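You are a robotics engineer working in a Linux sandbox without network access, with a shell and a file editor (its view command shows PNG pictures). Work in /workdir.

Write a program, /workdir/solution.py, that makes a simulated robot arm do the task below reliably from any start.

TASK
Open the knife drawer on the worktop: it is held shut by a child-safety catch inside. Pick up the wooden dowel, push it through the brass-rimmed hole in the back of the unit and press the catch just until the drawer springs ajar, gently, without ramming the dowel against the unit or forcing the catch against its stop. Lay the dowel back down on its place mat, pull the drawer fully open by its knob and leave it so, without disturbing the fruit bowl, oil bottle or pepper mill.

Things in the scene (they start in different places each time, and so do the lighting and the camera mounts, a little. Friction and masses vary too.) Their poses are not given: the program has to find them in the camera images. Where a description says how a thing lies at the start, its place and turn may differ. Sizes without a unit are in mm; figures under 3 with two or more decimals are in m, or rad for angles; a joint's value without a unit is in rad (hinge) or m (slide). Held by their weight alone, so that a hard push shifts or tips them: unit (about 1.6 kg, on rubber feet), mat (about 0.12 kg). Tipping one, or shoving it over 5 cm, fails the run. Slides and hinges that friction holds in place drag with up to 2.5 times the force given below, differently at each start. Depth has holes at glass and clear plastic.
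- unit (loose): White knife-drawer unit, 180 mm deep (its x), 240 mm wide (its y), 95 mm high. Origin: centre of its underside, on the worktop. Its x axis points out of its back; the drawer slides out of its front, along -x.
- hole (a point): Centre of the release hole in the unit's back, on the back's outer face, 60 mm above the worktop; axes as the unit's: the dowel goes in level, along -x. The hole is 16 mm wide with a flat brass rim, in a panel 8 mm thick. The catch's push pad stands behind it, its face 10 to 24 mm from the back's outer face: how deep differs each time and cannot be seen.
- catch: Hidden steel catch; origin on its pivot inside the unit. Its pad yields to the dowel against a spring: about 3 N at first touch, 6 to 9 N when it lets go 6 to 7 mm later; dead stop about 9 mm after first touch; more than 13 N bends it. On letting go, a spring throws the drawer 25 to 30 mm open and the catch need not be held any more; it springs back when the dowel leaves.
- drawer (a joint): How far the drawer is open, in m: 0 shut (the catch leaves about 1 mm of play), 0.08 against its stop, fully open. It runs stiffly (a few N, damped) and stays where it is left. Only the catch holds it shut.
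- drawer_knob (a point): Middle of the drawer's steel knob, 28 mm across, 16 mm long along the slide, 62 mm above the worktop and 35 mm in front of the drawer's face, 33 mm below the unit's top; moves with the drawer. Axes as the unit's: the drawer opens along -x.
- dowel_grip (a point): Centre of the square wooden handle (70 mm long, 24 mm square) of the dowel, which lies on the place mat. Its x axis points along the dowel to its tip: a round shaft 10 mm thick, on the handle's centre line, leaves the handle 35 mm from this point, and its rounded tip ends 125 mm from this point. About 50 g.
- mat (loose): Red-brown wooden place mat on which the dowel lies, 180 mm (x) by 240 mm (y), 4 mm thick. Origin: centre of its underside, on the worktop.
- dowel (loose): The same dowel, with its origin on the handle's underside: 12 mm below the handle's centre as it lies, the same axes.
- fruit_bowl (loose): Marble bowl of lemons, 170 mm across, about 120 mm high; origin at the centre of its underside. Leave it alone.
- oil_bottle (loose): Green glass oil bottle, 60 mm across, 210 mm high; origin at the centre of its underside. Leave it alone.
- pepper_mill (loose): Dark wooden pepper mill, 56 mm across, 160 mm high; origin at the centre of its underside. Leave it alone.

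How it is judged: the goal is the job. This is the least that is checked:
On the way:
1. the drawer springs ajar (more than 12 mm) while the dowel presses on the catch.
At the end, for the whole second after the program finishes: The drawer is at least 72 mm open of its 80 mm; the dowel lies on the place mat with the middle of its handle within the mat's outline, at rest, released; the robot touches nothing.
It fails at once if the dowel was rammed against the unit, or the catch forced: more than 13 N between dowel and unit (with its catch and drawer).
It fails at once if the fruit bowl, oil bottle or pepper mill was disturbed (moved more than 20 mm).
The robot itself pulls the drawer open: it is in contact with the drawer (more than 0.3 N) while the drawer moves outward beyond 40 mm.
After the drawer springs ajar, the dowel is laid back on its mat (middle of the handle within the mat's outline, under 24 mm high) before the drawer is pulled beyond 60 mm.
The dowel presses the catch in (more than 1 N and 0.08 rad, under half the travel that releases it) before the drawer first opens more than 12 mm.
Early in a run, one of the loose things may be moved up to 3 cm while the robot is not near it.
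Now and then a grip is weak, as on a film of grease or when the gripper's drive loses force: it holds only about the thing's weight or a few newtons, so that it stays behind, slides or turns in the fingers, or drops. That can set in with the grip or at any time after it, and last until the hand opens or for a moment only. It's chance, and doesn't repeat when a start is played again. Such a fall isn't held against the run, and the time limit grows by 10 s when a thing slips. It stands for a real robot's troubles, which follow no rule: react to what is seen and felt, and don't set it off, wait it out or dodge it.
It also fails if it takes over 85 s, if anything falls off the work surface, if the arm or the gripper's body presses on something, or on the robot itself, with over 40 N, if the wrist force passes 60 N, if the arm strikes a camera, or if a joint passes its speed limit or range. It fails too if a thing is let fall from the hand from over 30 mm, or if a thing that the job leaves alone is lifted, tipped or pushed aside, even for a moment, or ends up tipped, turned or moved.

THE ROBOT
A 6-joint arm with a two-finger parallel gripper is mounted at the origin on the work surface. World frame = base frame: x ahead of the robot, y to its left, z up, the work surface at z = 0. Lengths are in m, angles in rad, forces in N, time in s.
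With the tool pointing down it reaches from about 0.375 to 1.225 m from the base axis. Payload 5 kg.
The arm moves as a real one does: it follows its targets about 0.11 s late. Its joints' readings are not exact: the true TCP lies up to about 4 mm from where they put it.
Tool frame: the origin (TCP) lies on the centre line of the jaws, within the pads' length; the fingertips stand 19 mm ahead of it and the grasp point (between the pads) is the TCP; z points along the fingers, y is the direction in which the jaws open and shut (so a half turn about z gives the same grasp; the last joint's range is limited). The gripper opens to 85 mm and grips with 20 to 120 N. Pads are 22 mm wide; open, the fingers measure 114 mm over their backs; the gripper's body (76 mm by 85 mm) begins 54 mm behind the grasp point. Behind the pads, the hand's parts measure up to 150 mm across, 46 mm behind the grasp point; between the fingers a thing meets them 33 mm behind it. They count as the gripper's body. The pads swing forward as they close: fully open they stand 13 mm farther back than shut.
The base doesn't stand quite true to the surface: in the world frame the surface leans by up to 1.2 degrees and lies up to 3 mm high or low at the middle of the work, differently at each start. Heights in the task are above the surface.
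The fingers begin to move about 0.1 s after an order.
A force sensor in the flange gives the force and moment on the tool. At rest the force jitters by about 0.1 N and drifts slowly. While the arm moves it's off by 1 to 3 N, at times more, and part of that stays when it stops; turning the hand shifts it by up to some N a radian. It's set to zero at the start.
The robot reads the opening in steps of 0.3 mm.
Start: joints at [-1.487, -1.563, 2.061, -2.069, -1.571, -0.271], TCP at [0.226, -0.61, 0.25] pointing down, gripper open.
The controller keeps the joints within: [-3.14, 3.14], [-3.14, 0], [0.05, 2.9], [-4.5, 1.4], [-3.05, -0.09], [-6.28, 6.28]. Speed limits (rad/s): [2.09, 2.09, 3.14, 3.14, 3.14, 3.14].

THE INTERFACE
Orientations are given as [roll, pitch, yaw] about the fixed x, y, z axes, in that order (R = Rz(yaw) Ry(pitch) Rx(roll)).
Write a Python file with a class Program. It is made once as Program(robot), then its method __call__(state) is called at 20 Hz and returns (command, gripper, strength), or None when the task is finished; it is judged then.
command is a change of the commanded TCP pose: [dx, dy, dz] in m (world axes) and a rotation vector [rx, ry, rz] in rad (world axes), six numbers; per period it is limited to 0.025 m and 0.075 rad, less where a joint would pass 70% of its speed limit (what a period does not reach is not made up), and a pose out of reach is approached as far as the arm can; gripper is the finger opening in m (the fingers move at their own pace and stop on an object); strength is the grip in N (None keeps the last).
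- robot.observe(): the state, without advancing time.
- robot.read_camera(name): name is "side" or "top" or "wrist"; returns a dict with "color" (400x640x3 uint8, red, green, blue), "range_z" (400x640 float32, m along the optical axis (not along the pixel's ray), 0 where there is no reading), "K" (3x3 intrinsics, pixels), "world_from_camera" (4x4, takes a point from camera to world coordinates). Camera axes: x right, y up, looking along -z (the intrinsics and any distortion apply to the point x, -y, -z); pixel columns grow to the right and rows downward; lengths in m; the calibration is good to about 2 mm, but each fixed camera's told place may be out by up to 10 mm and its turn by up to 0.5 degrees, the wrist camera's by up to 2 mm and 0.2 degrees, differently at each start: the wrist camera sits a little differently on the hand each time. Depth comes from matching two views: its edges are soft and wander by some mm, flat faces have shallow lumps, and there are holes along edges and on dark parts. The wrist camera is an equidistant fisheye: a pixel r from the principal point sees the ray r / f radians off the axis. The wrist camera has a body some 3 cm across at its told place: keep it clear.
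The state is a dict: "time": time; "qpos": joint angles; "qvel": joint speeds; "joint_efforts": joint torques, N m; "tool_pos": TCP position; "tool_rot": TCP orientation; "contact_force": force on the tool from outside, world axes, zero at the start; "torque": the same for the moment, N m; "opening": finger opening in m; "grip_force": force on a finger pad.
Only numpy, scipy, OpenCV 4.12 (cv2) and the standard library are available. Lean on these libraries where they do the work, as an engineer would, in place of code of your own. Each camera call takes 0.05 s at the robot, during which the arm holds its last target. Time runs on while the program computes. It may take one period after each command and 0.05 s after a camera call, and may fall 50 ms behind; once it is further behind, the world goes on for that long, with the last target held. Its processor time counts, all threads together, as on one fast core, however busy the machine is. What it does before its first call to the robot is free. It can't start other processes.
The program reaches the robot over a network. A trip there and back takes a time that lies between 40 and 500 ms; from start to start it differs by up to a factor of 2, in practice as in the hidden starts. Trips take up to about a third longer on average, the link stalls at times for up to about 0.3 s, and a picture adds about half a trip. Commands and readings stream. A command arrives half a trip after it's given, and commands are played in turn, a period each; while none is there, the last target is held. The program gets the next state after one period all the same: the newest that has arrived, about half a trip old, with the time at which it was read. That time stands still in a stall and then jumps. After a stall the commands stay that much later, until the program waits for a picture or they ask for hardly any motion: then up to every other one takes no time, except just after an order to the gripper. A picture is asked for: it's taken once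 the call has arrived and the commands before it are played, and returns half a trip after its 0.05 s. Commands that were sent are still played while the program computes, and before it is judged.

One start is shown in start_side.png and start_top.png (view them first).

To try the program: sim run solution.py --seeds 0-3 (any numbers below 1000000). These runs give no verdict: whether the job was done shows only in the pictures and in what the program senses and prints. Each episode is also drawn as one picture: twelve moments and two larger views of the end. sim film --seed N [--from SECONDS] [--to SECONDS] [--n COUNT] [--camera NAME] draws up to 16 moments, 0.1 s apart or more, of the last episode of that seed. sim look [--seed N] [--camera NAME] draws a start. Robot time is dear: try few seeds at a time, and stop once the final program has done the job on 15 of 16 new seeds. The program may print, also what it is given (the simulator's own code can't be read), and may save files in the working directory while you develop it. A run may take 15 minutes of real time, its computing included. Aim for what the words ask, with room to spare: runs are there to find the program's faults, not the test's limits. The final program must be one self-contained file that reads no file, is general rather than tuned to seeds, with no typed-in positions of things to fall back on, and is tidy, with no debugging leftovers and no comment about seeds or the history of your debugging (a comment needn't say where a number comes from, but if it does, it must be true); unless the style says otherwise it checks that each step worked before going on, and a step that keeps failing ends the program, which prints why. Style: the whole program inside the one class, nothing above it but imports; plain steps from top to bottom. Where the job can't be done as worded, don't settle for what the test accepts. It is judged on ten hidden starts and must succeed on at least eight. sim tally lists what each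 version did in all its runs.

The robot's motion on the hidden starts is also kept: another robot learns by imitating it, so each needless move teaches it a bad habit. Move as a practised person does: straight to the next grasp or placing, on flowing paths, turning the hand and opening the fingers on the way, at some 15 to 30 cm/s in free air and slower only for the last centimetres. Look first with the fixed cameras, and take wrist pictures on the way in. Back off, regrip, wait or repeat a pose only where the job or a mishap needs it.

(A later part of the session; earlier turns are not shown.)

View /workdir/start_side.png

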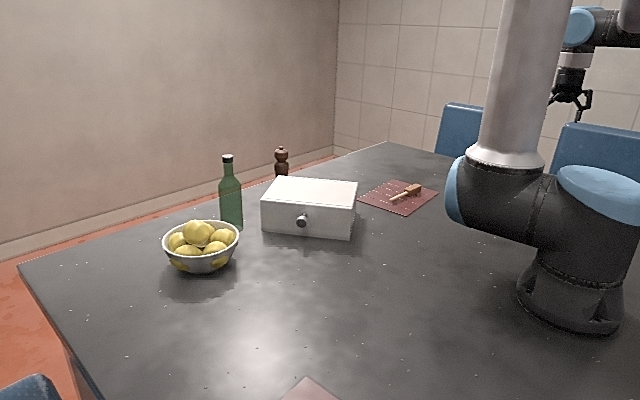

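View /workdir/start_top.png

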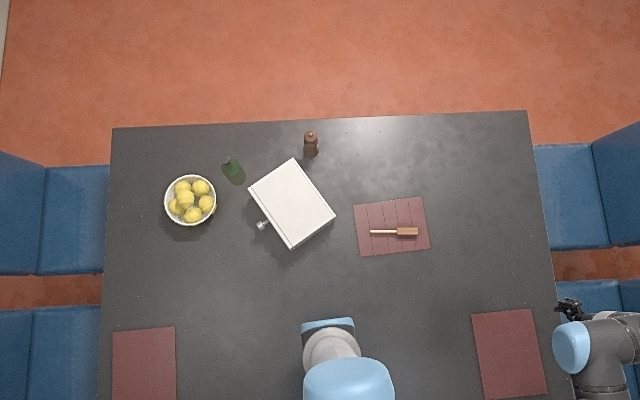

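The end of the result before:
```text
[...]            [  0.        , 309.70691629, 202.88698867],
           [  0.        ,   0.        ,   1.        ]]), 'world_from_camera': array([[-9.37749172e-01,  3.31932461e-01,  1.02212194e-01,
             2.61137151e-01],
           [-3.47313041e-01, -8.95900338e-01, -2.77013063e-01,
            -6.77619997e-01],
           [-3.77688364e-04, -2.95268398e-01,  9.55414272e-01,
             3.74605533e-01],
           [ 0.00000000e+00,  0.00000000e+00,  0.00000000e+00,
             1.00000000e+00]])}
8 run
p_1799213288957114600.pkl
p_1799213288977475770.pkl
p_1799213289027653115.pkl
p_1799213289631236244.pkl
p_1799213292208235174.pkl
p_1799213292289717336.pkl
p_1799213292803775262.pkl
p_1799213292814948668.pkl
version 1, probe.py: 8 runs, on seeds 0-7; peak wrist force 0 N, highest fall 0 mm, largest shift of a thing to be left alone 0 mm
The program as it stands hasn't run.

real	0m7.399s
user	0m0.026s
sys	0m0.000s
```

```bash
cd /workdir; cat > a.py <<'E'
import pickle,glob,numpy as np,cv2
from scipy.spatial.transform import Rotation as R
np.set_printoptions(precision=4,suppress=True,linewidth=150)
fs=sorted(glob.glob('d/p_*'))
def cloud(c):
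    K=c['K'];v,u=np.mgrid[:400,:640];z=c['range_z']
    p=np.stack([(u-K[0,2])/K[0,0]*z,-(v-K[1,2])/K[1,1]*z,-z],-1)
    T=c['world_from_camera'];return p@T[:3,:3].T+T[:3,3]
rows=[]
for f in fs[:3]:
    d=pickle.load(open(f,'rb'))
    for n in('top','side'):
        print(n,d[n].keys(),d[n]['K'].ravel(),d[n]['world_from_camera'])
    st=d['st'];T=np.eye(4);T[:3,:3]=R.from_euler('xyz',st['tool_rot']).as_matrix();T[:3,3]=st['tool_pos']
    print(np.linalg.inv(T)@d['wrist']['world_from_camera'])
    r=[]
    for n in('top','side'):
        P=cloud(d[n]);h=cv2.applyColorMap(np.clip((P[...,2]+.02)/.14*255,0,255).astype('uint8'),cv2.COLORMAP_TURBO);h[d[n]['range_z']==0]=0
        r.append(h)
    z=d['wrist']['range_z'];h=cv2.applyColorMap(np.clip(z/.5*255,0,255).astype('uint8'),cv2.COLORMAP_TURBO);h[z==0]=0
    r.append(h);rows.append(np.hstack(r))
cv2.imwrite('m.png',np.vstack(rows))
E
python3 a.py
```

View /workdir/m.png

```text
top dict_keys(['color', 'range_z', 'K', 'world_from_camera']) [408.4526   0.     315.4097   0.     408.4526 199.6947   0.       0.       1.    ] [[ 0.0232  0.9769 -0.2126  0.3282]
 [-0.9997  0.0212 -0.0116  0.0457]
 [-0.0069  0.2129  0.9771  1.396 ]
 [ 0.      0.      0.      1.    ]]
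side dict_keys(['color', 'range_z', 'K', 'world_from_camera']) [400.4173   0.     315.7825   0.     400.4173 191.6035   0.       0.       1.    ] [[-0.749   0.2359 -0.6192 -0.0987]
 [-0.6626 -0.2742  0.697   0.8501]
 [-0.0054  0.9323  0.3617  0.5064]
 [ 0.      0.      0.      1.    ]]
[[-0.0001  0.9554  0.2954  0.0761]
 [ 1.     -0.      0.0004 -0.0095]
 [ 0.0004  0.2954 -0.9554 -0.1243]
 [ 0.      0.      0.      1.    ]]
top dict_keys(['color', 'range_z', 'K', 'world_from_camera']) [408.4526   0.     315.4097   0.     408.4526 199.6947   0.       0.       1.    ] [[-0.0865  0.9709 -0.2234  0.3374]
 [-0.9962 -0.0871  0.0072  0.05  ]
 [-0.0124  0.2232  0.9747  1.4047]
 [ 0.      0.      0.      1.    ]]
side dict_keys(['color', 'range_z', 'K', 'world_from_camera']) [400.4173   0.     315.7825   0.     400.4173 191.6035   0.       0.       1.    ] [[-0.744   0.2728 -0.61   -0.0725]
 [-0.6681 -0.3166  0.6733  0.8374]
 [-0.0095  0.9085  0.4178  0.5627]
 [ 0.      0.      0.      1.    ]]
[[-0.0001  0.9554  0.2954  0.0761]
 [ 1.     -0.      0.0004 -0.0095]
 [ 0.0004  0.2954 -0.9554 -0.1243]
 [ 0.      0.      0.      1.    ]]
top dict_keys(['color', 'range_z', 'K', 'world_from_camera']) [408.4526   0.     315.4097   0.     408.4526 199.6947   0.       0.       1.    ] [[-0.0369  0.978  -0.2052  0.3507]
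 [-0.9993 -0.038  -0.0017  0.0565]
 [-0.0094  0.205   0.9787  1.3996]
 [ 0.      0.      0.      1.    ]]
side dict_keys(['color', 'range_z', 'K', 'world_from_camera']) [400.4173   0.     315.7825   0.     400.4173 191.6035   0.       0.       1.    ] [[-0.7513  0.2697 -0.6023 -0.0598]
 [-0.6599 -0.3145  0.6824  0.8402]
 [-0.0054  0.9102  0.4142  0.5424]
 [ 0.      0.      0.      1.    ]]
[[-0.0001  0.9554  0.2954  0.0761]
 [ 1.     -0.      0.0004 -0.0095]
 [ 0.0004  0.2954 -0.9554 -0.1243]
 [ 0.      0.      0.      1.    ]]
```

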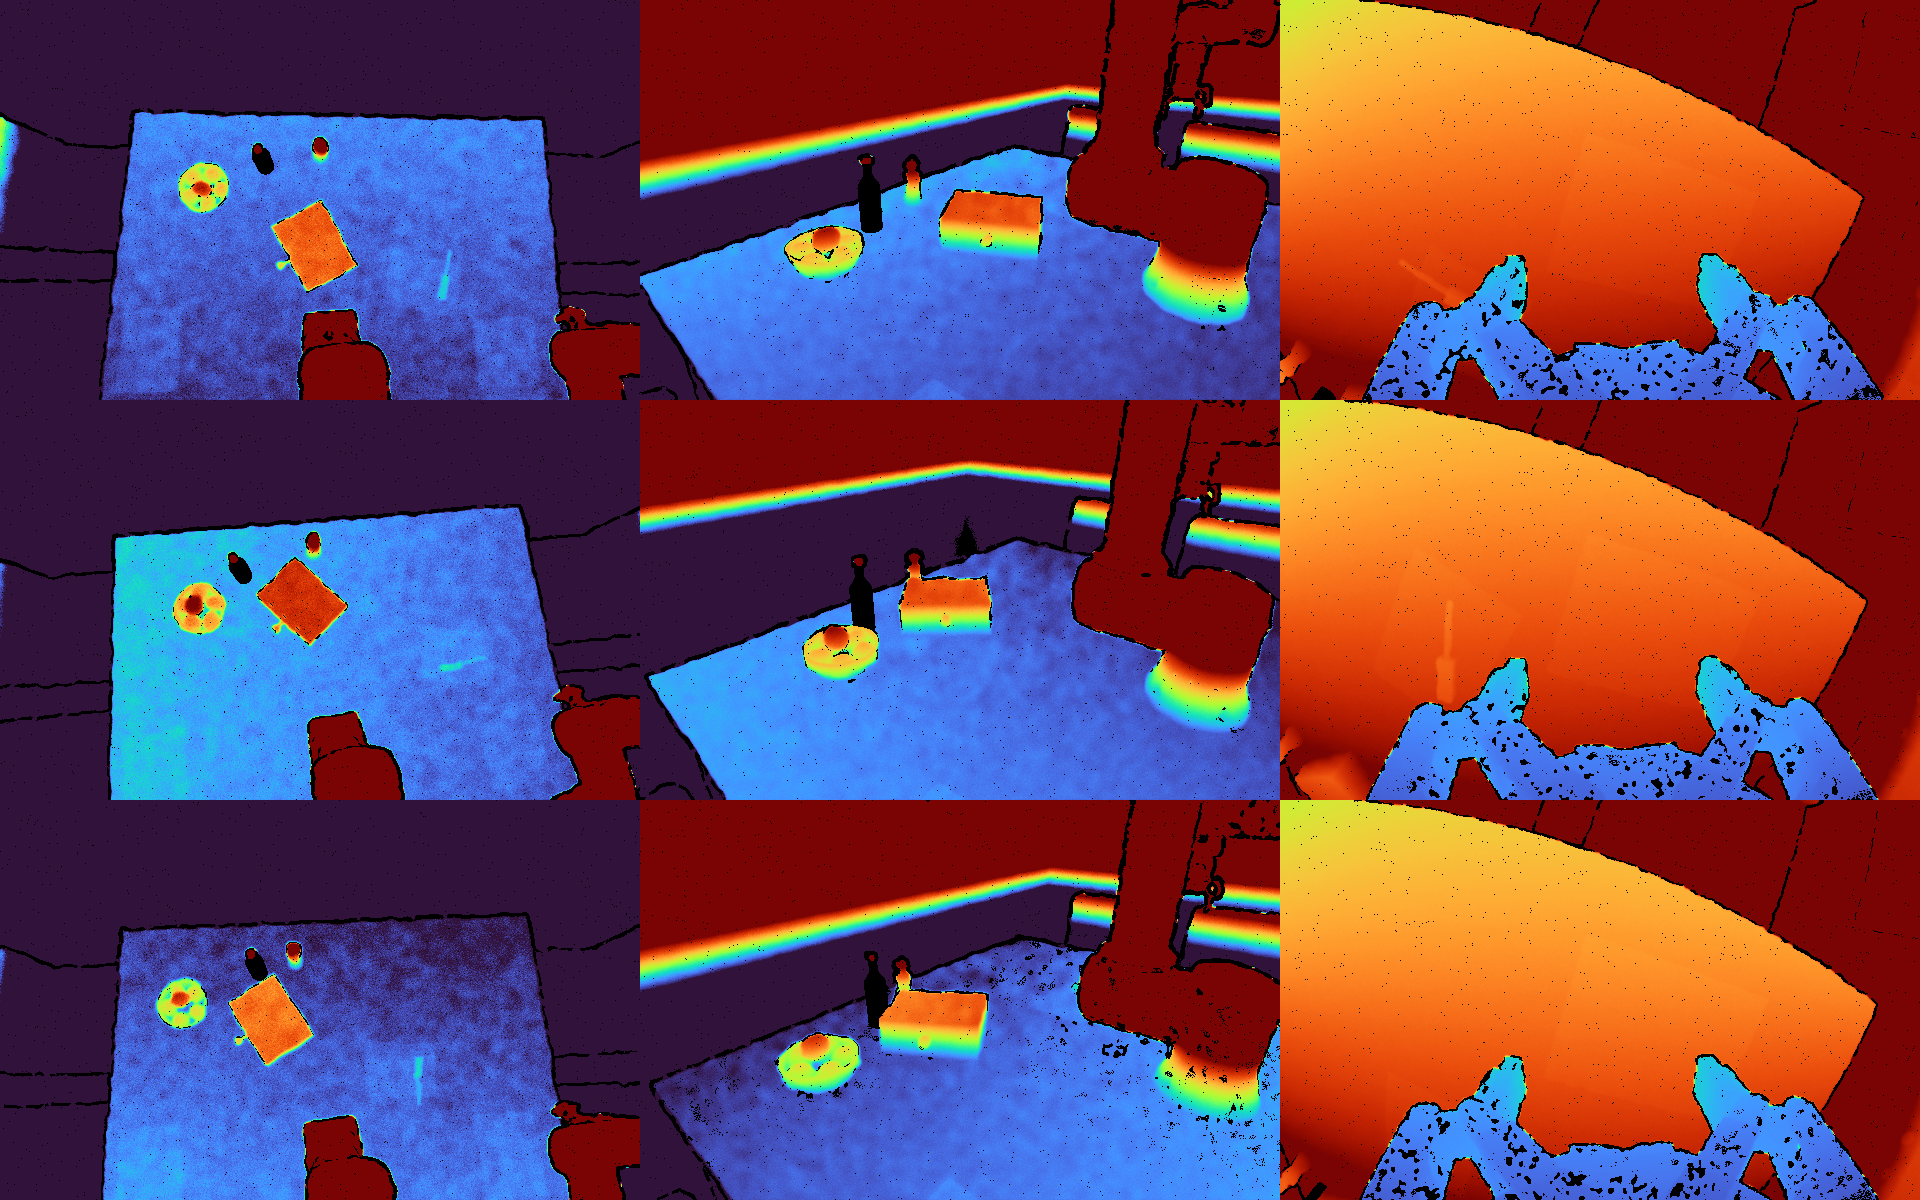

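```bash
cd /workdir; cat > kin.py <<'E'
import numpy as np
from scipy.spatial.transform import Rotation as R
D=[.1807,0,0,.17415,.11985,.11655];A=[0,-.6127,-.57155,0,0,0];AL=[np.pi/2,0,0,np.pi/2,-np.pi/2,0]
def fk(q):
    T=np.diag([-1.,-1,1,1]);o=[]
    for t,d,a,al in zip(q,D,A,AL):
        c,s,ca,sa=np.cos(t),np.sin(t),np.cos(al),np.sin(al)
        T=T@np.array([[c,-s*ca,s*sa,a*c],[s,c*ca,-c*sa,a*s],[0,sa,ca,d],[0,0,0,1]]);o.append(T)
    return o
if __name__=='__main__':
    np.set_printoptions(precision=4,suppress=True)
    for T in fk([-1.487,-1.5633,2.0612,-2.0688,-1.5708,-0.271]):print(T[:3,3])
    print(R.from_matrix(T[:3,:3]).as_euler('xyz'))
E
python3 kin.py
for s in $(seq 10 39); do sim look --seed $s --camera top; done >/dev/null; python3 -c "
import cv2,numpy as np
im=[cv2.imread(f'pics/look_{i}.png')[100:350,130:510] for i in range(11,41)]
cv2.imwrite('m.png',np.vstack([np.hstack(im[i:i+5]) for i in range(0,30,5)]))
"
```

View /workdir/m.png

```text
[0.     0.     0.1807]
[ 0.0004 -0.0046  0.7934]
[ 0.0424 -0.505   0.5204]
[ 0.216  -0.4904  0.5204]
[ 0.226  -0.6098  0.5204]
[ 0.226  -0.6098  0.4039]
[-3.1415 -0.     -2.7868]
```

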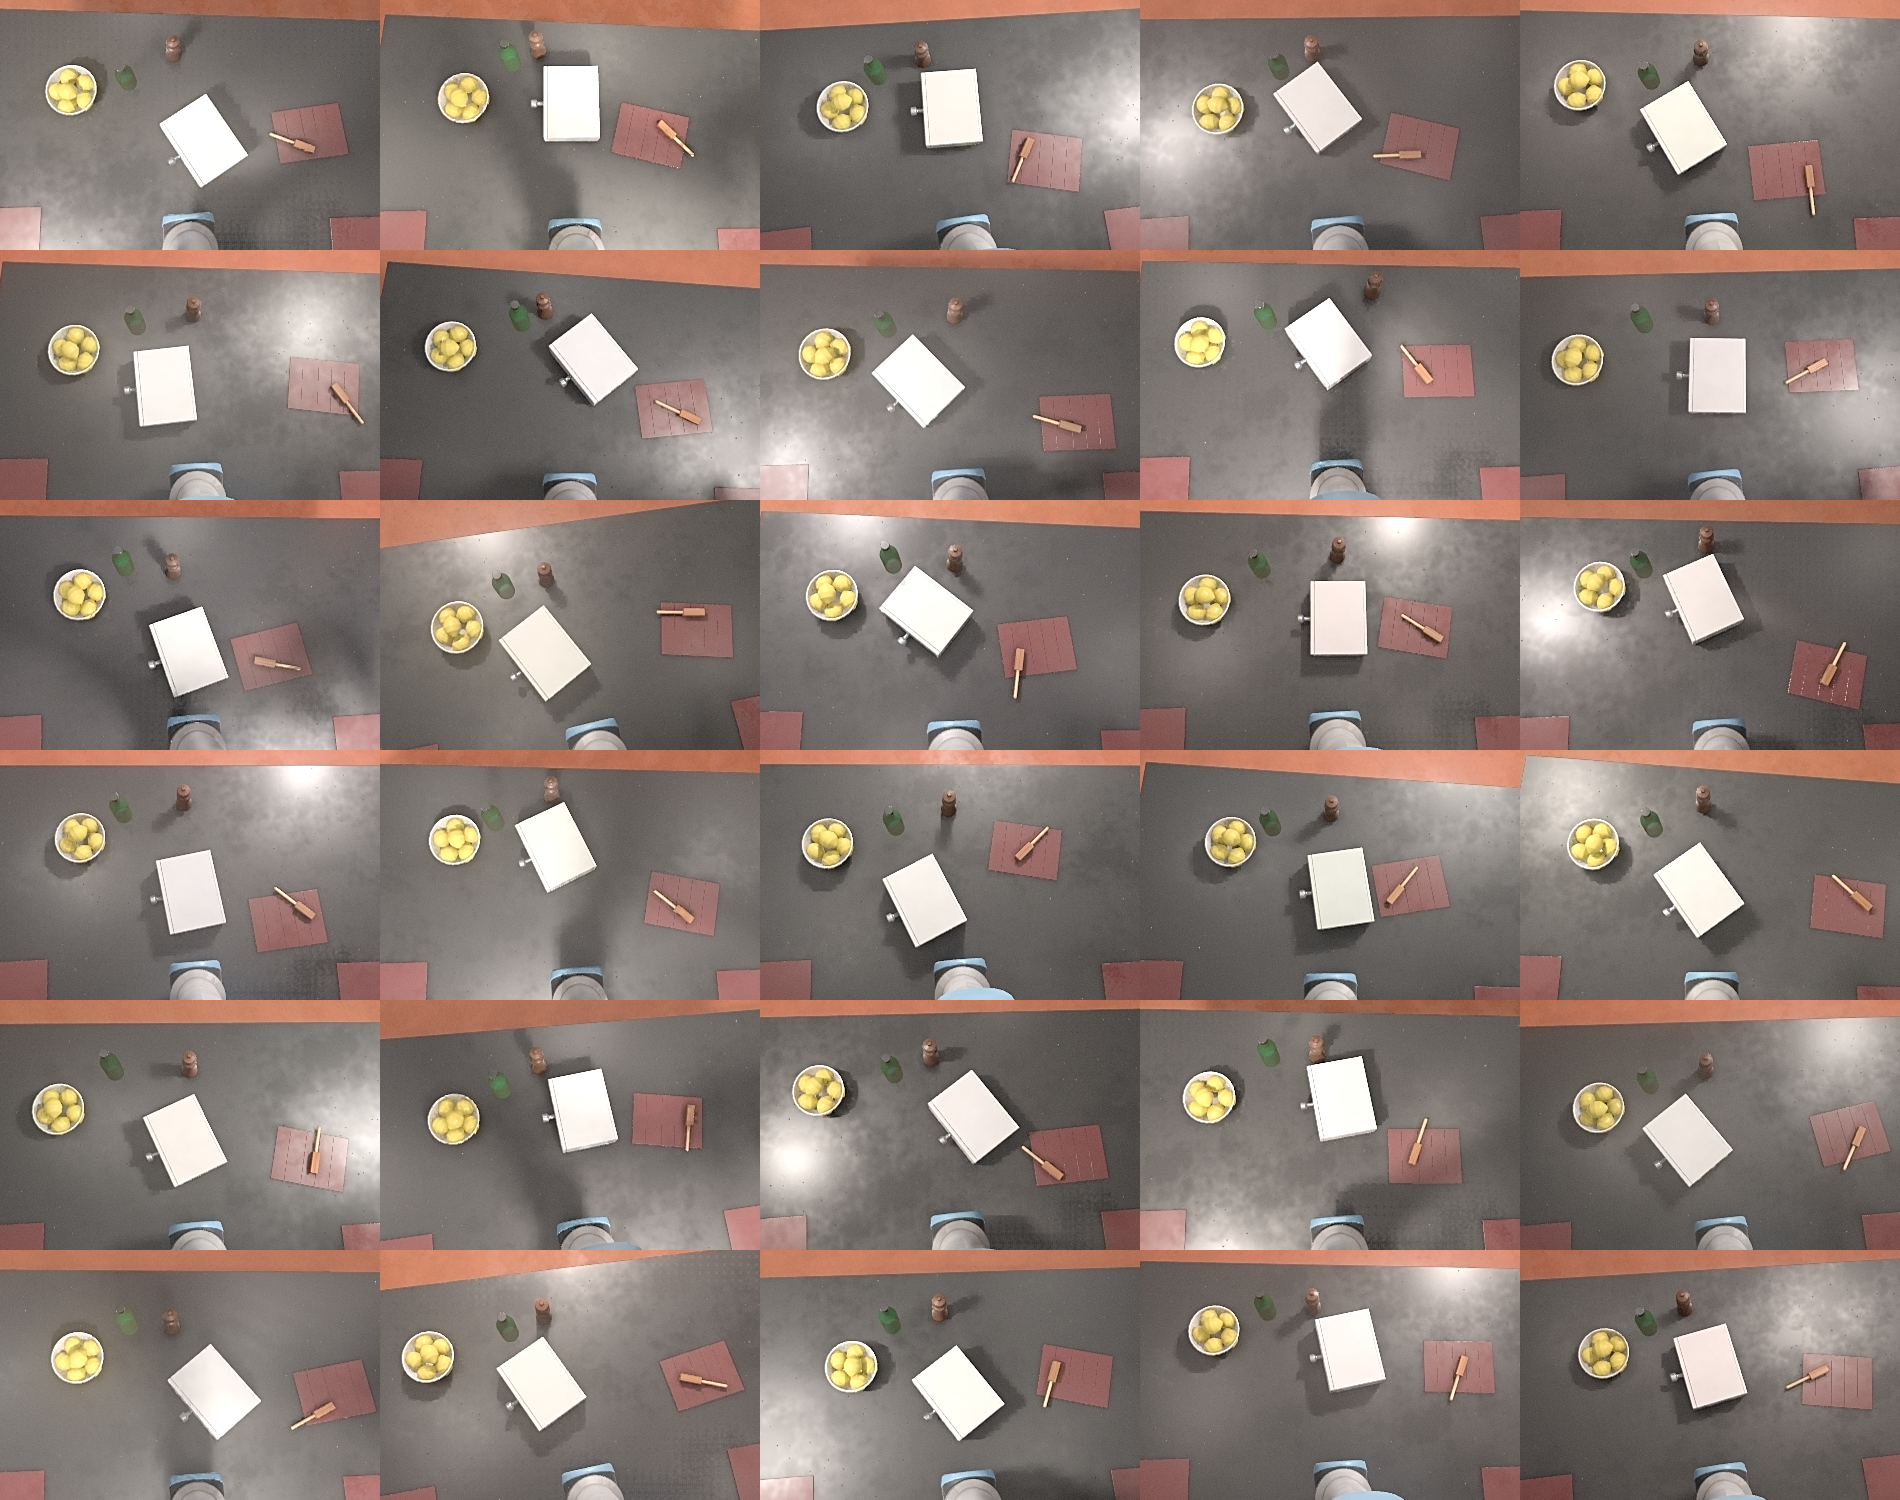

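```bash
cd /workdir; cat > a.py <<'E'
import pickle,glob,numpy as np,cv2
from scipy import ndimage as N
np.set_printoptions(precision=3,suppress=True,linewidth=150)
fs=sorted(glob.glob('d/p_*'))
def cloud(c):
    K=c['K'];v,u=np.mgrid[:400,:640];z=c['range_z']
    p=np.stack([(u-K[0,2])/K[0,0]*z,-(v-K[1,2])/K[1,1]*z,-z],-1)
    T=c['world_from_camera'];return p@T[:3,:3].T+T[:3,3]
ims=[]
for f in fs:
    d=pickle.load(open(f,'rb'));c=d['top'];P=cloud(c);ok=c['range_z']>0
    m=ok&(abs(P[...,2])<.04)&(P[...,0]>.25)
    p=P[m][::10]
    k=np.ones(len(p),bool)
    for t in(.02,.01,.005,.004):
        A=np.c_[p[:,:2],np.ones(len(p))];w=np.linalg.lstsq(A[k],p[k,2],rcond=None)[0];k=abs(A@w-p[:,2])<t
    h=P[...,2]-P[...,:2]@w[:2]-w[2];print(f[-10:],w,(A@w-p[:,2])[k].std(),p[k].min(0),p[k].max(0))
    L,n=N.label(ok&(h>.013)&(P[...,0]>.25)&(P[...,0]<1.3)&(abs(P[...,1])<.7))
    hsv=cv2.cvtColor(c['color'],cv2.COLOR_RGB2HSV)
    for i in range(1,n+1):
        q=L==i
        if q.sum()>15:
            r=cv2.minAreaRect(P[q][:,:2].astype('f4'));print('  ',q.sum(),np.array(r[0]),np.array(r[1]),round(r[2]),np.percentile(h[q],[50,95]),np.median(hsv[q],0))
    ims.append(cv2.resize(c['color'][120:330,140:500],None,fx=2,fy=2,interpolation=cv2.INTER_CUBIC))
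cv2.imwrite('m.png',np.vstack([np.hstack(ims[i:i+2]) for i in range(0,8,2)]))
E
python3 a.py
```

View /workdir/m.png

```text
114600.pkl [ 0.017  0.    -0.011] 0.002135871747702227 [ 0.25  -0.752 -0.011] [0.944 1.174 0.008]
   20 [0.848 0.037] [0.051 0.016] 50 [0.025 0.048] [ 11.  39. 116.]
   321 [0.79  0.047] [0.059 0.062] 4 [0.105 0.154] [ 10.  84. 114.]
   55 [0.747 0.243] [0.033 0.023] 13 [0.204 0.21 ] [ 18.  18. 142.]
   1984 [0.666 0.452] [0.182 0.18 ] 46 [0.061 0.104] [ 24. 107. 231.]
   4436 [0.462 0.084] [0.266 0.248] 29 [0.094 0.1  ] [ 19.  15. 255.]
   20 [ 0.441 -0.389] [0.008 0.031] 72 [0.017 0.022] [ 20.5  44.  255. ]
   223 [ 0.351 -0.371] [0.032 0.102] 76 [0.023 0.03 ] [ 12.  99. 186.]
   1069 [ 0.272 -0.572] [0.044 0.254] 0 [0.536 0.567] [10. 18. 89.]
   342 [0.259 0.014] [0.018 0.141] 0 [0.252 0.27 ] [102.   49.  183.5]
   21 [ 0.255 -0.606] [0.022 0.012] 78 [0.313 0.322] [110.  18.  60.]
475770.pkl [0.005 0.015 0.004] 0.0021363779266311057 [ 0.25  -0.745 -0.009] [0.954 0.744 0.023]
   327 [0.843 0.02 ] [0.054 0.094] 48 [0.093 0.151] [  9.  85. 116.]
   54 [0.767 0.285] [0.037 0.023] 32 [0.205 0.213] [ 15.  23. 126.]
   4283 [0.643 0.104] [0.271 0.247] 41 [0.094 0.1  ] [ 17.  14. 255.]
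   2101 [0.653 0.441] [0.191 0.178] 43 [0.061 0.107] [ 22. 111. 228.]
   31 [ 0.407 -0.49 ] [0.011 0.04 ] 3 [0.015 0.019] [  9. 101. 154.]
   16 [ 0.4   -0.457] [0.009 0.018] 6 [0.016 0.023] [ 11.5  71.  237.5]
   164 [ 0.388 -0.395] [0.025 0.086] 5 [0.022 0.029] [ 11. 117. 184.]
   1261 [ 0.274 -0.567] [0.048 0.259] 0 [0.537 0.563] [ 8. 23. 85.]
   500 [0.262 0.01 ] [0.026 0.156] 2 [0.25 0.28] [103.  42. 176.]
   201 [0.252 0.001] [0.061 0.004] 90 [0.771 0.789] [103.  48. 198.]
653115.pkl [-0.02   0.005  0.003] 0.0021416340807833157 [ 0.25  -0.735 -0.023] [0.937 1.189 0.004]
   335 [0.797 0.13 ] [0.078 0.054] 13 [0.103 0.154] [ 10.  78. 131.]
   60 [0.763 0.256] [0.041 0.023] 13 [0.208 0.213] [ 16.   23.5 121. ]
   4382 [0.571 0.238] [0.279 0.246] 31 [0.095 0.101] [  0.   0. 255.]
   1995 [0.647 0.525] [0.19  0.177] 29 [0.061 0.105] [ 24. 101. 250.]
   267 [ 0.36  -0.267] [0.036 0.156] 81 [0.02  0.032] [ 11. 100. 193.]
   682 [ 0.266 -0.587] [0.032 0.224] 1 [0.452 0.538] [ 9. 26. 65.]
   131 [0.255 0.003] [0.01  0.105] 0 [0.232 0.252] [102.  47. 171.]
236244.pkl [-0.003  0.013  0.009] 0.0021062367661864915 [ 0.25  -0.741 -0.007] [0.951 0.743 0.021]
   319 [0.828 0.074] [0.049 0.092] 89 [0.097 0.153] [ 10.  83. 123.]
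   56 [0.765 0.253] [0.091 0.024] 22 [0.205 0.21 ] [ 21.  23. 110.]
   2121 [0.666 0.412] [0.187 0.174] 64 [0.062 0.11 ] [ 24. 108. 241.]
   4573 [0.574 0.015] [0.275 0.25 ] 17 [0.094 0.099] [ 27.  10. 255.]
   24 [0.687 0.094] [0.012 0.058] 17 [0.028 0.046] [15. 27. 93.]
   191 [ 0.501 -0.254] [0.155 0.028] 23 [0.021 0.029] [ 12.  99. 224.]
   1376 [ 0.273 -0.566] [0.045 0.264] 1 [0.531 0.556] [ 9. 24. 71.]
   487 [0.263 0.019] [0.025 0.148] 0 [0.243 0.278] [102.  45. 177.]
   377 [0.252 0.003] [0.005 0.068] 0 [0.769 0.795] [103.  43. 146.]
235174.pkl [-0.002  0.018 -0.008] 0.0020981352896001105 [ 0.25  -0.744 -0.026] [0.945 0.742 0.008]
   325 [0.836 0.152] [0.101 0.056] 27 [0.099 0.152] [  9.  81. 119.]
   4343 [0.649 0.057] [0.28  0.249] 6 [0.095 0.101] [ 13.  16. 254.]
   2003 [0.672 0.448] [0.176 0.186] 87 [0.061 0.104] [ 23. 109. 235.]
   56 [0.692 0.279] [0.036 0.025] 12 [0.205 0.21 ] [ 19.   18.5 110.5]
   287 [ 0.615 -0.286] [0.158 0.037] 52 [0.022 0.032] [ 11. 103. 183.]
   289 [ 0.27  -0.621] [0.037 0.094] 2 [0.333 0.364] [135.  13.  46.]
   505 [ 0.255 -0.545] [0.013 0.184] 4 [0.543 0.561] [ 4. 26. 68.]
   296 [0.258 0.019] [0.141 0.015] 90 [0.247 0.26 ] [103.  52. 201.]
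717336.pkl [-0.014 -0.001 -0.   ] 0.002123051270908853 [ 0.25  -0.74  -0.018] [0.942 1.188 0.   ]
   316 [0.809 0.1  ] [0.106 0.054] 4 [0.091 0.152] [  9.  81. 123.]
   83 [0.757 0.333] [0.103 0.044] 25 [0.193 0.21 ] [ 16.  23. 133.]
   4326 [0.601 0.192] [0.278 0.249] 36 [0.095 0.1  ] [ 19.  20. 254.]
   1981 [0.652 0.479] [0.186 0.178] 72 [0.062 0.106] [ 26. 100. 255.]
   175 [ 0.457 -0.484] [0.081 0.031] 15 [0.023 0.03 ] [ 11. 104. 228.]
   202 [0.257 0.012] [0.013 0.111] 0 [0.237 0.251] [102.  50. 179.]
   239 [ 0.266 -0.631] [0.03  0.123] 1 [0.311 0.337] [115.  23.  35.]
   507 [ 0.255 -0.587] [0.01  0.182] 0 [0.526 0.564] [10. 26. 78.]
775262.pkl [-0.014 -0.001  0.013] 0.0021231412445404446 [ 0.25  -0.745 -0.005] [0.942 1.174 0.014]
   386 [0.791 0.129] [0.097 0.06 ] 10 [0.096 0.152] [ 11.  72. 147.]
   52 [0.749 0.224] [0.041 0.019] 29 [0.205 0.211] [ 15.  31. 132.]
   2059 [0.645 0.425] [0.189 0.172] 83 [0.061 0.106] [ 24. 102. 250.]
   4536 [0.528 0.16 ] [0.271 0.247] 37 [0.094 0.099] [ 30.   8. 255.]
   258 [ 0.501 -0.353] [0.033 0.159] 56 [0.021 0.031] [ 12.  103.  225.5]
   298 [0.257 0.016] [0.014 0.142] 0 [0.233 0.248] [102.  48. 163.]
   1317 [ 0.271 -0.569] [0.041 0.248] 0 [0.513 0.557] [103.  22.  70.]
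948668.pkl [ 0.015  0.016 -0.014] 0.002107557563512297 [ 0.25  -0.747 -0.025] [0.949 1.18  0.021]
   46 [0.77  0.238] [0.04  0.018] 24 [0.205 0.211] [ 17.   13.  172.5]
   329 [0.779 0.085] [0.073 0.06 ] 11 [0.082 0.152] [ 10. 103.  92.]
   2152 [0.588 0.468] [0.184 0.182] 29 [0.061 0.108] [ 23. 106. 225.]
   4527 [ 0.508 -0.01 ] [0.268 0.247] 1 [0.095 0.1  ] [ 23.  17. 251.]
   19 [ 0.607 -0.264] [0.011 0.028] 75 [0.015 0.02 ] [ 19.  43. 255.]
   194 [ 0.533 -0.25 ] [0.03  0.093] 81 [0.023 0.031] [ 11.   95.5 204. ]
   341 [0.259 0.019] [0.018 0.151] 0 [0.249 0.272] [102.  51. 206.]
   1099 [ 0.273 -0.571] [0.045 0.253] 0 [0.545 0.569] [  9.  14. 100.]
   19 [ 0.273 -0.6  ] [0.024 0.009] 80 [0.272 0.294] [ 0. 10. 52.]
```

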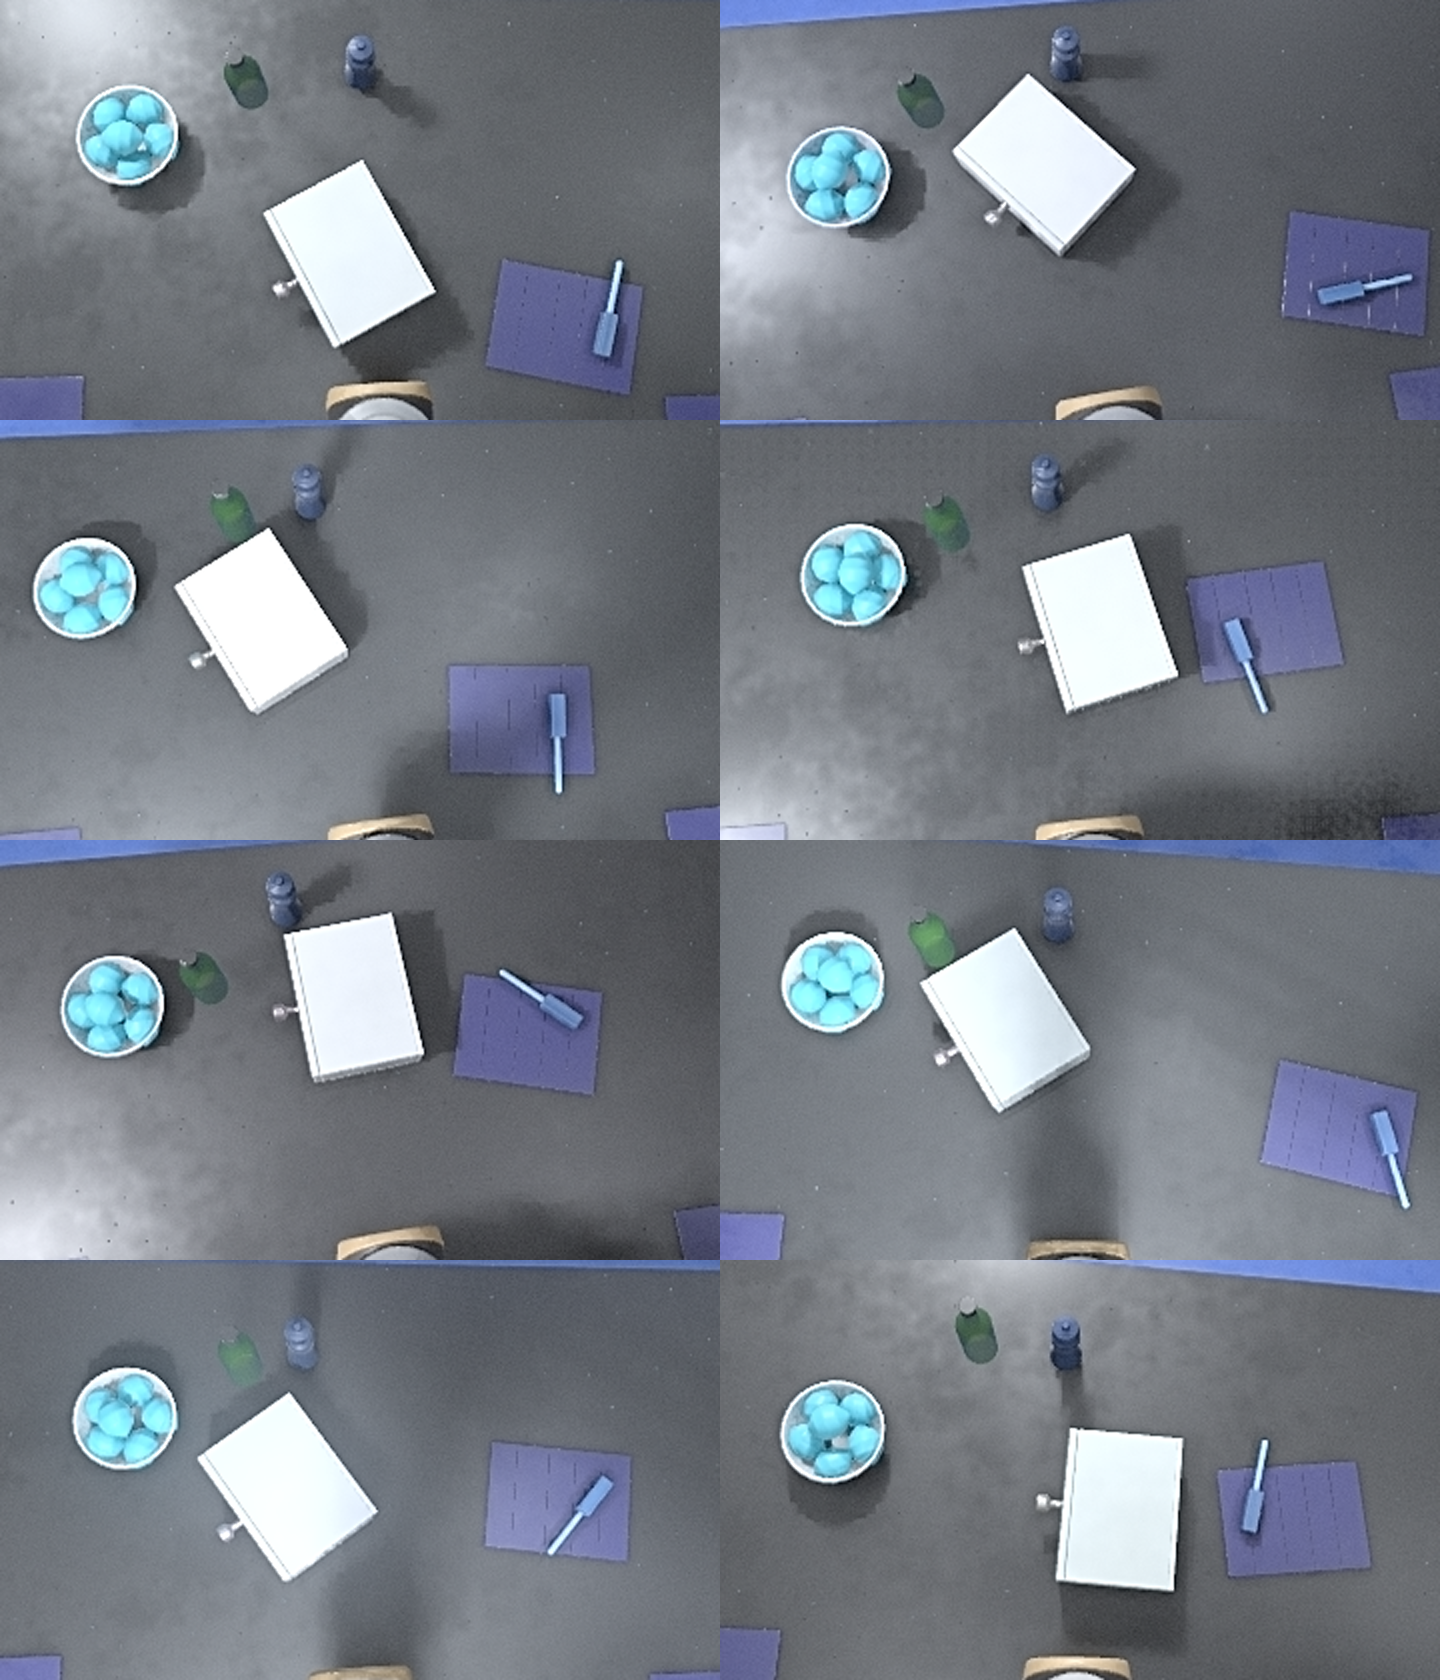

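```bash
cd /workdir; cat > core.py <<'E'
import itertools

import cv2
import numpy as np
from scipy import ndimage
from scipy.spatial.transform import Rotation


class Program:
    PERIOD = 0.05
    FREE_SPEED = 0.26
    TURN_SPEED = 1.25

    def __init__(self, robot):
        self.robot = robot
        self.level = np.eye(3)
        self.origin = np.zeros(3)
        self.opening, self.strength = 0.085, 60.0
        self.steps = self.job()

    def __call__(self, state):
        self.state = state
        try:
            return next(self.steps, None)
        except RuntimeError as why:
            print("Stopped:", why)
            return None

    def job(self):
        view = self.look("top")
        self.find_worktop(view)
        self.pose = self.measured_pose()
        view = self.look_again(view)
        self.unit, self.unit_yaw = self.find_unit(view)
        handle, yaw = self.find_dowel(view)
        print(self.unit, self.unit_yaw, handle, yaw, self.pose)
        yaw = self.near(yaw, self.pose[3])
        tilt = 0.5
        self.opening = 0.055
        g = self.handle_grasp(handle, yaw, tilt)
        yield from self.follow([(g + [0, 0, 0.09, 0, 0, 0], .26)])
        handle, yaw = self.find_dowel(self.look("wrist"), handle)
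        print(handle, yaw)
        g = self.handle_grasp(handle, self.near(yaw, self.pose[3]), tilt)
        yield from self.follow([(g + [0, 0, 0.03, 0, 0, 0], .2), (g, .07)])
        self.opening = 0.0
        for _ in range(20):
            yield self.send(self.pose)
        self.look("wrist")
        yaw = self.near(self.unit_yaw + np.pi, self.pose[3])
        ax = np.array([np.cos(self.unit_yaw), np.sin(self.unit_yaw), 0])
        def at(d, z=0):
            return np.r_[self.unit + ax * (.09 + .122 + d) + [0, 0, .071 + z], yaw, tilt, 0]
        up = np.array([0, 0, .12, 0, 0, 0])
        yield from self.follow([(self.pose + up, .2), (at(.06, .07), .26), (at(.06), .2)])
        self.look("wrist")
        yield from self.follow([(at(.04), .1)])
        self.look("wrist")
        yield from self.follow([(at(.025), .1)])
        self.look("wrist"); self.look("side"); self.look("top")
        for _ in range(10):
            yield self.send(self.pose)
        print(self.pose - self.measured_pose())

    def handle_grasp(self, handle, yaw, tilt):
        ahead = np.array([np.cos(yaw), np.sin(yaw), 0])
        return np.r_[handle + ahead * 0.004 + [0, 0, 0.012], yaw, tilt, 0]

    def near(self, angle, to):
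        return to + (angle - to + np.pi) % (2 * np.pi) - np.pi

    def axes(self, pose):
        pose = np.asarray(pose)
        return Rotation.from_euler("ZXY", pose[..., [3, 5, 4]] * [1, 1, -1]).as_matrix() * [1, -1, -1]

    def measured_pose(self):
        tool = self.level.T @ Rotation.from_euler("xyz", self.state["tool_rot"]).as_matrix()
        yaw, roll, pitch = Rotation.from_matrix(tool * [1, -1, -1]).as_euler("ZXY")
        return np.r_[(self.state["tool_pos"] - self.origin) @ self.level, yaw, -pitch, roll]

    def send(self, pose):
        turn = Rotation.from_matrix(self.axes(pose) @ self.axes(self.pose).T).as_rotvec()
        command = np.r_[self.level @ (pose[:3] - self.pose[:3]), self.level @ turn]
        self.pose = np.array(pose)
        return command, self.opening, self.strength

    def follow(self, legs, blend=7):
        poses = np.array([self.pose] + [p for p, _ in legs])
        d = np.diff(poses, axis=0)
        spans = np.maximum(np.linalg.norm(d[:, :3], axis=1) / [v for _, v in legs], np.linalg.norm(d[:, 3:], axis=1) / self.TURN_SPEED)
        times = np.r_[0, np.cumsum(spans)]
        ticks = np.arange(-blend + 2, np.ceil(times[-1] / self.PERIOD) + blend) * self.PERIOD
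        w = np.hanning(blend + 2)[1:-1]
        for pose in np.transpose([np.convolve(np.interp(ticks, times, c), w / w.sum(), "valid") for c in poses.T]):
            yield self.send(pose)

    def look(self, name):
        shot = self.robot.read_camera(name)
        K = shot["K"]
        x, y = np.meshgrid((np.arange(640, dtype="f4") - float(K[0, 2])) / float(K[0, 0]), (float(K[1, 2]) - np.arange(400, dtype="f4")) / float(K[1, 1]))
        if name == "wrist":
            r = np.hypot(x, y) + 1e-6
            x, y = x * np.tan(r) / r, y * np.tan(r) / r
        shot["rays"] = np.dstack([x, y, -np.ones_like(x)])
        return self.look_again(shot)

    def look_again(self, shot):
        T = shot["world_from_camera"]
        z = np.where(shot["range_z"] > 0, shot["range_z"], np.nan)
        shot["points"] = (shot["rays"] * z[..., None]) @ (T[:3, :3].T @ self.level) + (T[:3, 3] - self.origin) @ self.level
        return shot

    def fit_plane(self, p, bands):
        A = np.c_[p[:, :2], np.ones(len(p))]
        w = np.array([0, 0, np.median(p[:, 2])])
        for b in bands:
            k = abs(A @ w - p[:, 2]) < b
            w = np.linalg.lstsq(A[k], p[k, 2], rcond=None)[0]
        return w

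    def find_worktop(self, view):
        p = view["points"][::4, ::4].reshape(-1, 3)
        a, b, c = self.fit_plane(p[abs(p[:, 2]) < .05], (.03, .01, .005, .004))
        self.level = Rotation.align_vectors([[-a, -b, 1]], [[0, 0, 1]])[0].as_matrix()
        self.origin = np.array([0, 0, c])

    def blobs(self, view, mask, least):
        n, labels, stats, _ = cv2.connectedComponentsWithStats(mask.astype("u1"))
        return [view["points"][labels == i] for i in range(1, n) if stats[i, 4] >= least]

    def find_unit(self, view):
        P = view["points"]
        top = max(self.blobs(view, abs(P[..., 2] - .095) < .01, 500), key=len)
        c, (w, h), a = cv2.minAreaRect(top[:, :2].astype("f4"))
        print(w, h)
        yaw = np.radians(a) + (w > h) * np.pi / 2
        ax = np.array([np.cos(yaw), np.sin(yaw)])
        p = P[abs(P[..., 2] - .065) < .02][:, :2] - c
        n = [(np.linalg.norm(p - s * ax * .13, axis=1) < .02).sum() for s in (1, -1)]
        print(n)
        if n[0] > n[1]:
            yaw, ax = yaw + np.pi, -ax
        return np.r_[c + ax * (min(w, h) / 2 - .09), 0], yaw

    def find_dowel(self, view, near=None):
        P = view["points"]
        floor = 0.0
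        if near is not None:
            d = np.linalg.norm(P[..., :2] - near[:2], axis=-1)
            floor = np.median(P[..., 2][(d < .06) & (P[..., 2] < .04)]) - .004
            print('floor', floor)
        rgb = view["color"].astype("i2")
        m = (P[..., 2] > floor + .018) & (P[..., 2] < floor + .04) & (rgb[..., 0] - rgb[..., 2] > 25)
        for b in self.blobs(view, m, 40):
            c, s, a = cv2.minAreaRect(b[:, :2].astype("f4"))
            print('  blob', len(b), c, s, a)
            if .06 < max(s) < .18 and min(s) < .04:
                best = b
        c = best[:, :2].mean(0)
        m = (P[..., 2] > floor + .009) & (P[..., 2] < floor + .04) & (rgb[..., 0] - rgb[..., 2] > 25)
        ax = np.linalg.svd(best[:, :2] - c, full_matrices=False)[2][0]
        q = P[m]; u = (q[:, :2] - c) @ ax; v = (q[:, :2] - c) @ [-ax[1], ax[0]]
        k = (abs(v) < .02) & (abs(u) < .14)
        top = k & (q[:, 2] > floor + .023)
        u0 = np.median(u[top])
        if ((u[k] - u0) > .05).sum() < ((u[k] - u0) < -.05).sum():
            s = -1
        else:
            s = 1
        return np.r_[c + ax * u0, np.median(q[top, 2]) - .012 if near is not None else .016], np.arctan2(*(s * ax)[::-1])
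E
cat > tail.py <<'E'


import pickle as _p, os as _o, time as _t
_Base = Program
class _Rec:
    def __init__(s, r, owner): s.r, s.o = r, owner
    def observe(s): return s.r.observe()
    def read_camera(s, n):
        c = s.r.read_camera(n); s.o.rec(('pic', n, dict(c), s.r.observe(), {k: v for k, v in s.o.__dict__.items() if isinstance(v, (np.ndarray, float, int, list, tuple))})); return c
class Program(_Base):
    def __init__(s, robot):
        name = 'd/r_%d.pkl' % _t.time_ns(); print('LOG', name)
        s.f = open(name, 'wb'); super().__init__(_Rec(robot, s))
    def rec(s, x): _p.dump(x, s.f, protocol=5); s.f.flush()
    def __call__(s, st):
        out = super().__call__(st)
        g, names = s.steps, []
        while g is not None and g.gi_frame is not None:
            names.append(g.gi_code.co_name); g = g.gi_yieldfrom
        s.rec(('tick', st, out, getattr(s, 'pose', None), s.measured_pose(), names, s.level))
        return out
E
cat > lg.py <<'E'
import pickle,numpy as np,cv2,re
np.set_printoptions(precision=4,suppress=True,linewidth=170)
def load(seed):
    name=[l.split()[1] for l in open('d/index') if l.split()[0]==str(seed)][-1]
    o=[];f=open(name,'rb')
    while 1:
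        try:o.append(pickle.load(f))
        except Exception:break
    return [x for x in o if x[0]=='pic'],[x for x in o if x[0]=='tick']
def sheet(ims,n=3,name='m.png'):
    ims=list(ims)
    while len(ims)%n: ims.append(ims[0]*0)
    cv2.imwrite(name,np.vstack([np.hstack(ims[i:i+n]) for i in range(0,len(ims),n)])[...,::-1])
E
cat > go.sh <<'E'
#!/bin/bash
cat $1 tail.py > dev.py
sim run dev.py --seeds $2 | tee d/last.txt
awk '/^seed/{s=$2;sub(":","",s)} /LOG/{print s,$2}' d/last.txt >> d/index
E
chmod +x go.sh; ./go.sh core.py 0-2
```

```text
seed 0: ran (11.01 s)
  peaks (forces smoothed over 0.04 s; joint_speed as a share of its limit): {'wrist_N': 7.37, 'joint_speed': 0.46}
  printed:
    LOG d/r_1799213565289430066.pkl
    0.24091798067092896 0.1802215725183487
    [np.int64(43), np.int64(0)]
      blob 42 (0.7942965030670166, 0.08149973303079605) (0.046380314975976944, 0.018659815192222595) 64.32775115966797
      blob 113 (0.5369216203689575, -0.23869681358337402) (0.07212155312299728, 0.021375121548771858) 19.74342918395996
    [ 0.56894916 -0.00285892  0.        ] 4.997052571538065 [ 0.5344139  -0.23851232  0.016     ] -2.756905488679249 [ 2.24714329e-01 -6.06447738e-01  2.49183155e-01 -1.21599288e+00
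      1.34417188e-02 -2.28611243e-04]
    floor -0.003996737287130011
      blob 3494 (0.49485552310943604, -0.24681921303272247) (0.1584729105234146, 0.025990189984440804) 19.075258255004883
    [ 0.53468191 -0.23340751  0.01152759] -2.832145866451354
    [ 2.24140485e-05 -9.93582713e-06  2.84643958e-05 -6.28319293e+00
     -5.40830455e-05 -4.77820919e-05]
seed 1: ran (10.72 s)
  peaks (forces smoothed over 0.04 s; joint_speed as a share of its limit): {'wrist_N': 8.85, 'joint_speed': 0.57}
  printed:
    LOG d/r_1799213565356881217.pkl
    0.2418803572654724 0.17976562678813934
    [np.int64(43), np.int64(0)]
      blob 49 (0.7706292867660522, 0.12897759675979614) (0.04691934213042259, 0.02605590410530567) 83.00220489501953
      blob 47 (0.6252610683441162, 0.5035979151725769) (0.03271270543336868, 0.05974240601062775) 28.220970153808594
      blob 149 (0.39369192719459534, -0.2756209075450897) (0.02584349922835827, 0.07863805443048477) 80.03852081298828
    [0.56877095 0.21159933 0.        ] 5.271550477336444 [ 0.3967306  -0.27385328  0.016     ] 2.922695780223793 [ 0.22039023 -0.60817285  0.25489648 -1.21588678  0.01270266  0.01834009]
    floor 0.012744814426728677
      blob 4036 (0.364339143037796, -0.2822785973548889) (0.025227120146155357, 0.15745675563812256) 85.4384536743164
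    [ 0.40578257 -0.28557518  0.0284797 ] 3.0759451874441477
    [ 1.91989383e-06 -3.83389071e-07 -9.64213229e-06 -6.28318129e+00
      4.08429007e-06  4.03151907e-06]
seed 2: ran (10.96 s)
  peaks (forces smoothed over 0.04 s; joint_speed as a share of its limit): {'wrist_N': 5.25, 'joint_speed': 0.63}
  printed:
    LOG d/r_1799213565289355426.pkl
    0.2385663390159607 0.18031048774719238
    [np.int64(41), np.int64(0)]
      blob 48 (0.8174945116043091, 0.04389989376068115) (0.05119439586997032, 0.023767396807670593) 53.08695983886719
      blob 44 (0.6448168754577637, 0.4252586364746094) (0.03475005924701691, 0.051933661103248596) 49.614810943603516
      blob 119 (0.3868948519229889, -0.390013188123703) (0.021130891516804695, 0.07301156967878342) 3.624412775039673
    [0.64056218 0.0874056  0.        ] 5.441969551021003 [ 0.38605493 -0.37802077  0.016     ] -1.4891676555347697 [ 0.22696482 -0.60570883  0.2544616  -1.21606003  0.01280342 -0.00965202]
    floor -0.008214839737634313
      blob 3218 (0.38832131028175354, -0.4296993613243103) (0.025362718850374222, 0.15889331698417664) 6.88564920425415
    [ 0.38321246 -0.38589686  0.00726113] -1.4387553308623808
    [ 3.55999227e-05 -1.82517864e-06  4.14776377e-05 -6.28319106e+00
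     -7.50316603e-05 -4.50019589e-05]
seed 0 drawn, picture: /workdir/pics/film_11_0.png
seed 1 drawn, picture: /workdir/pics/film_11_1.png
seed 2 drawn, picture: /workdir/pics/film_11_2.png
3 run
```

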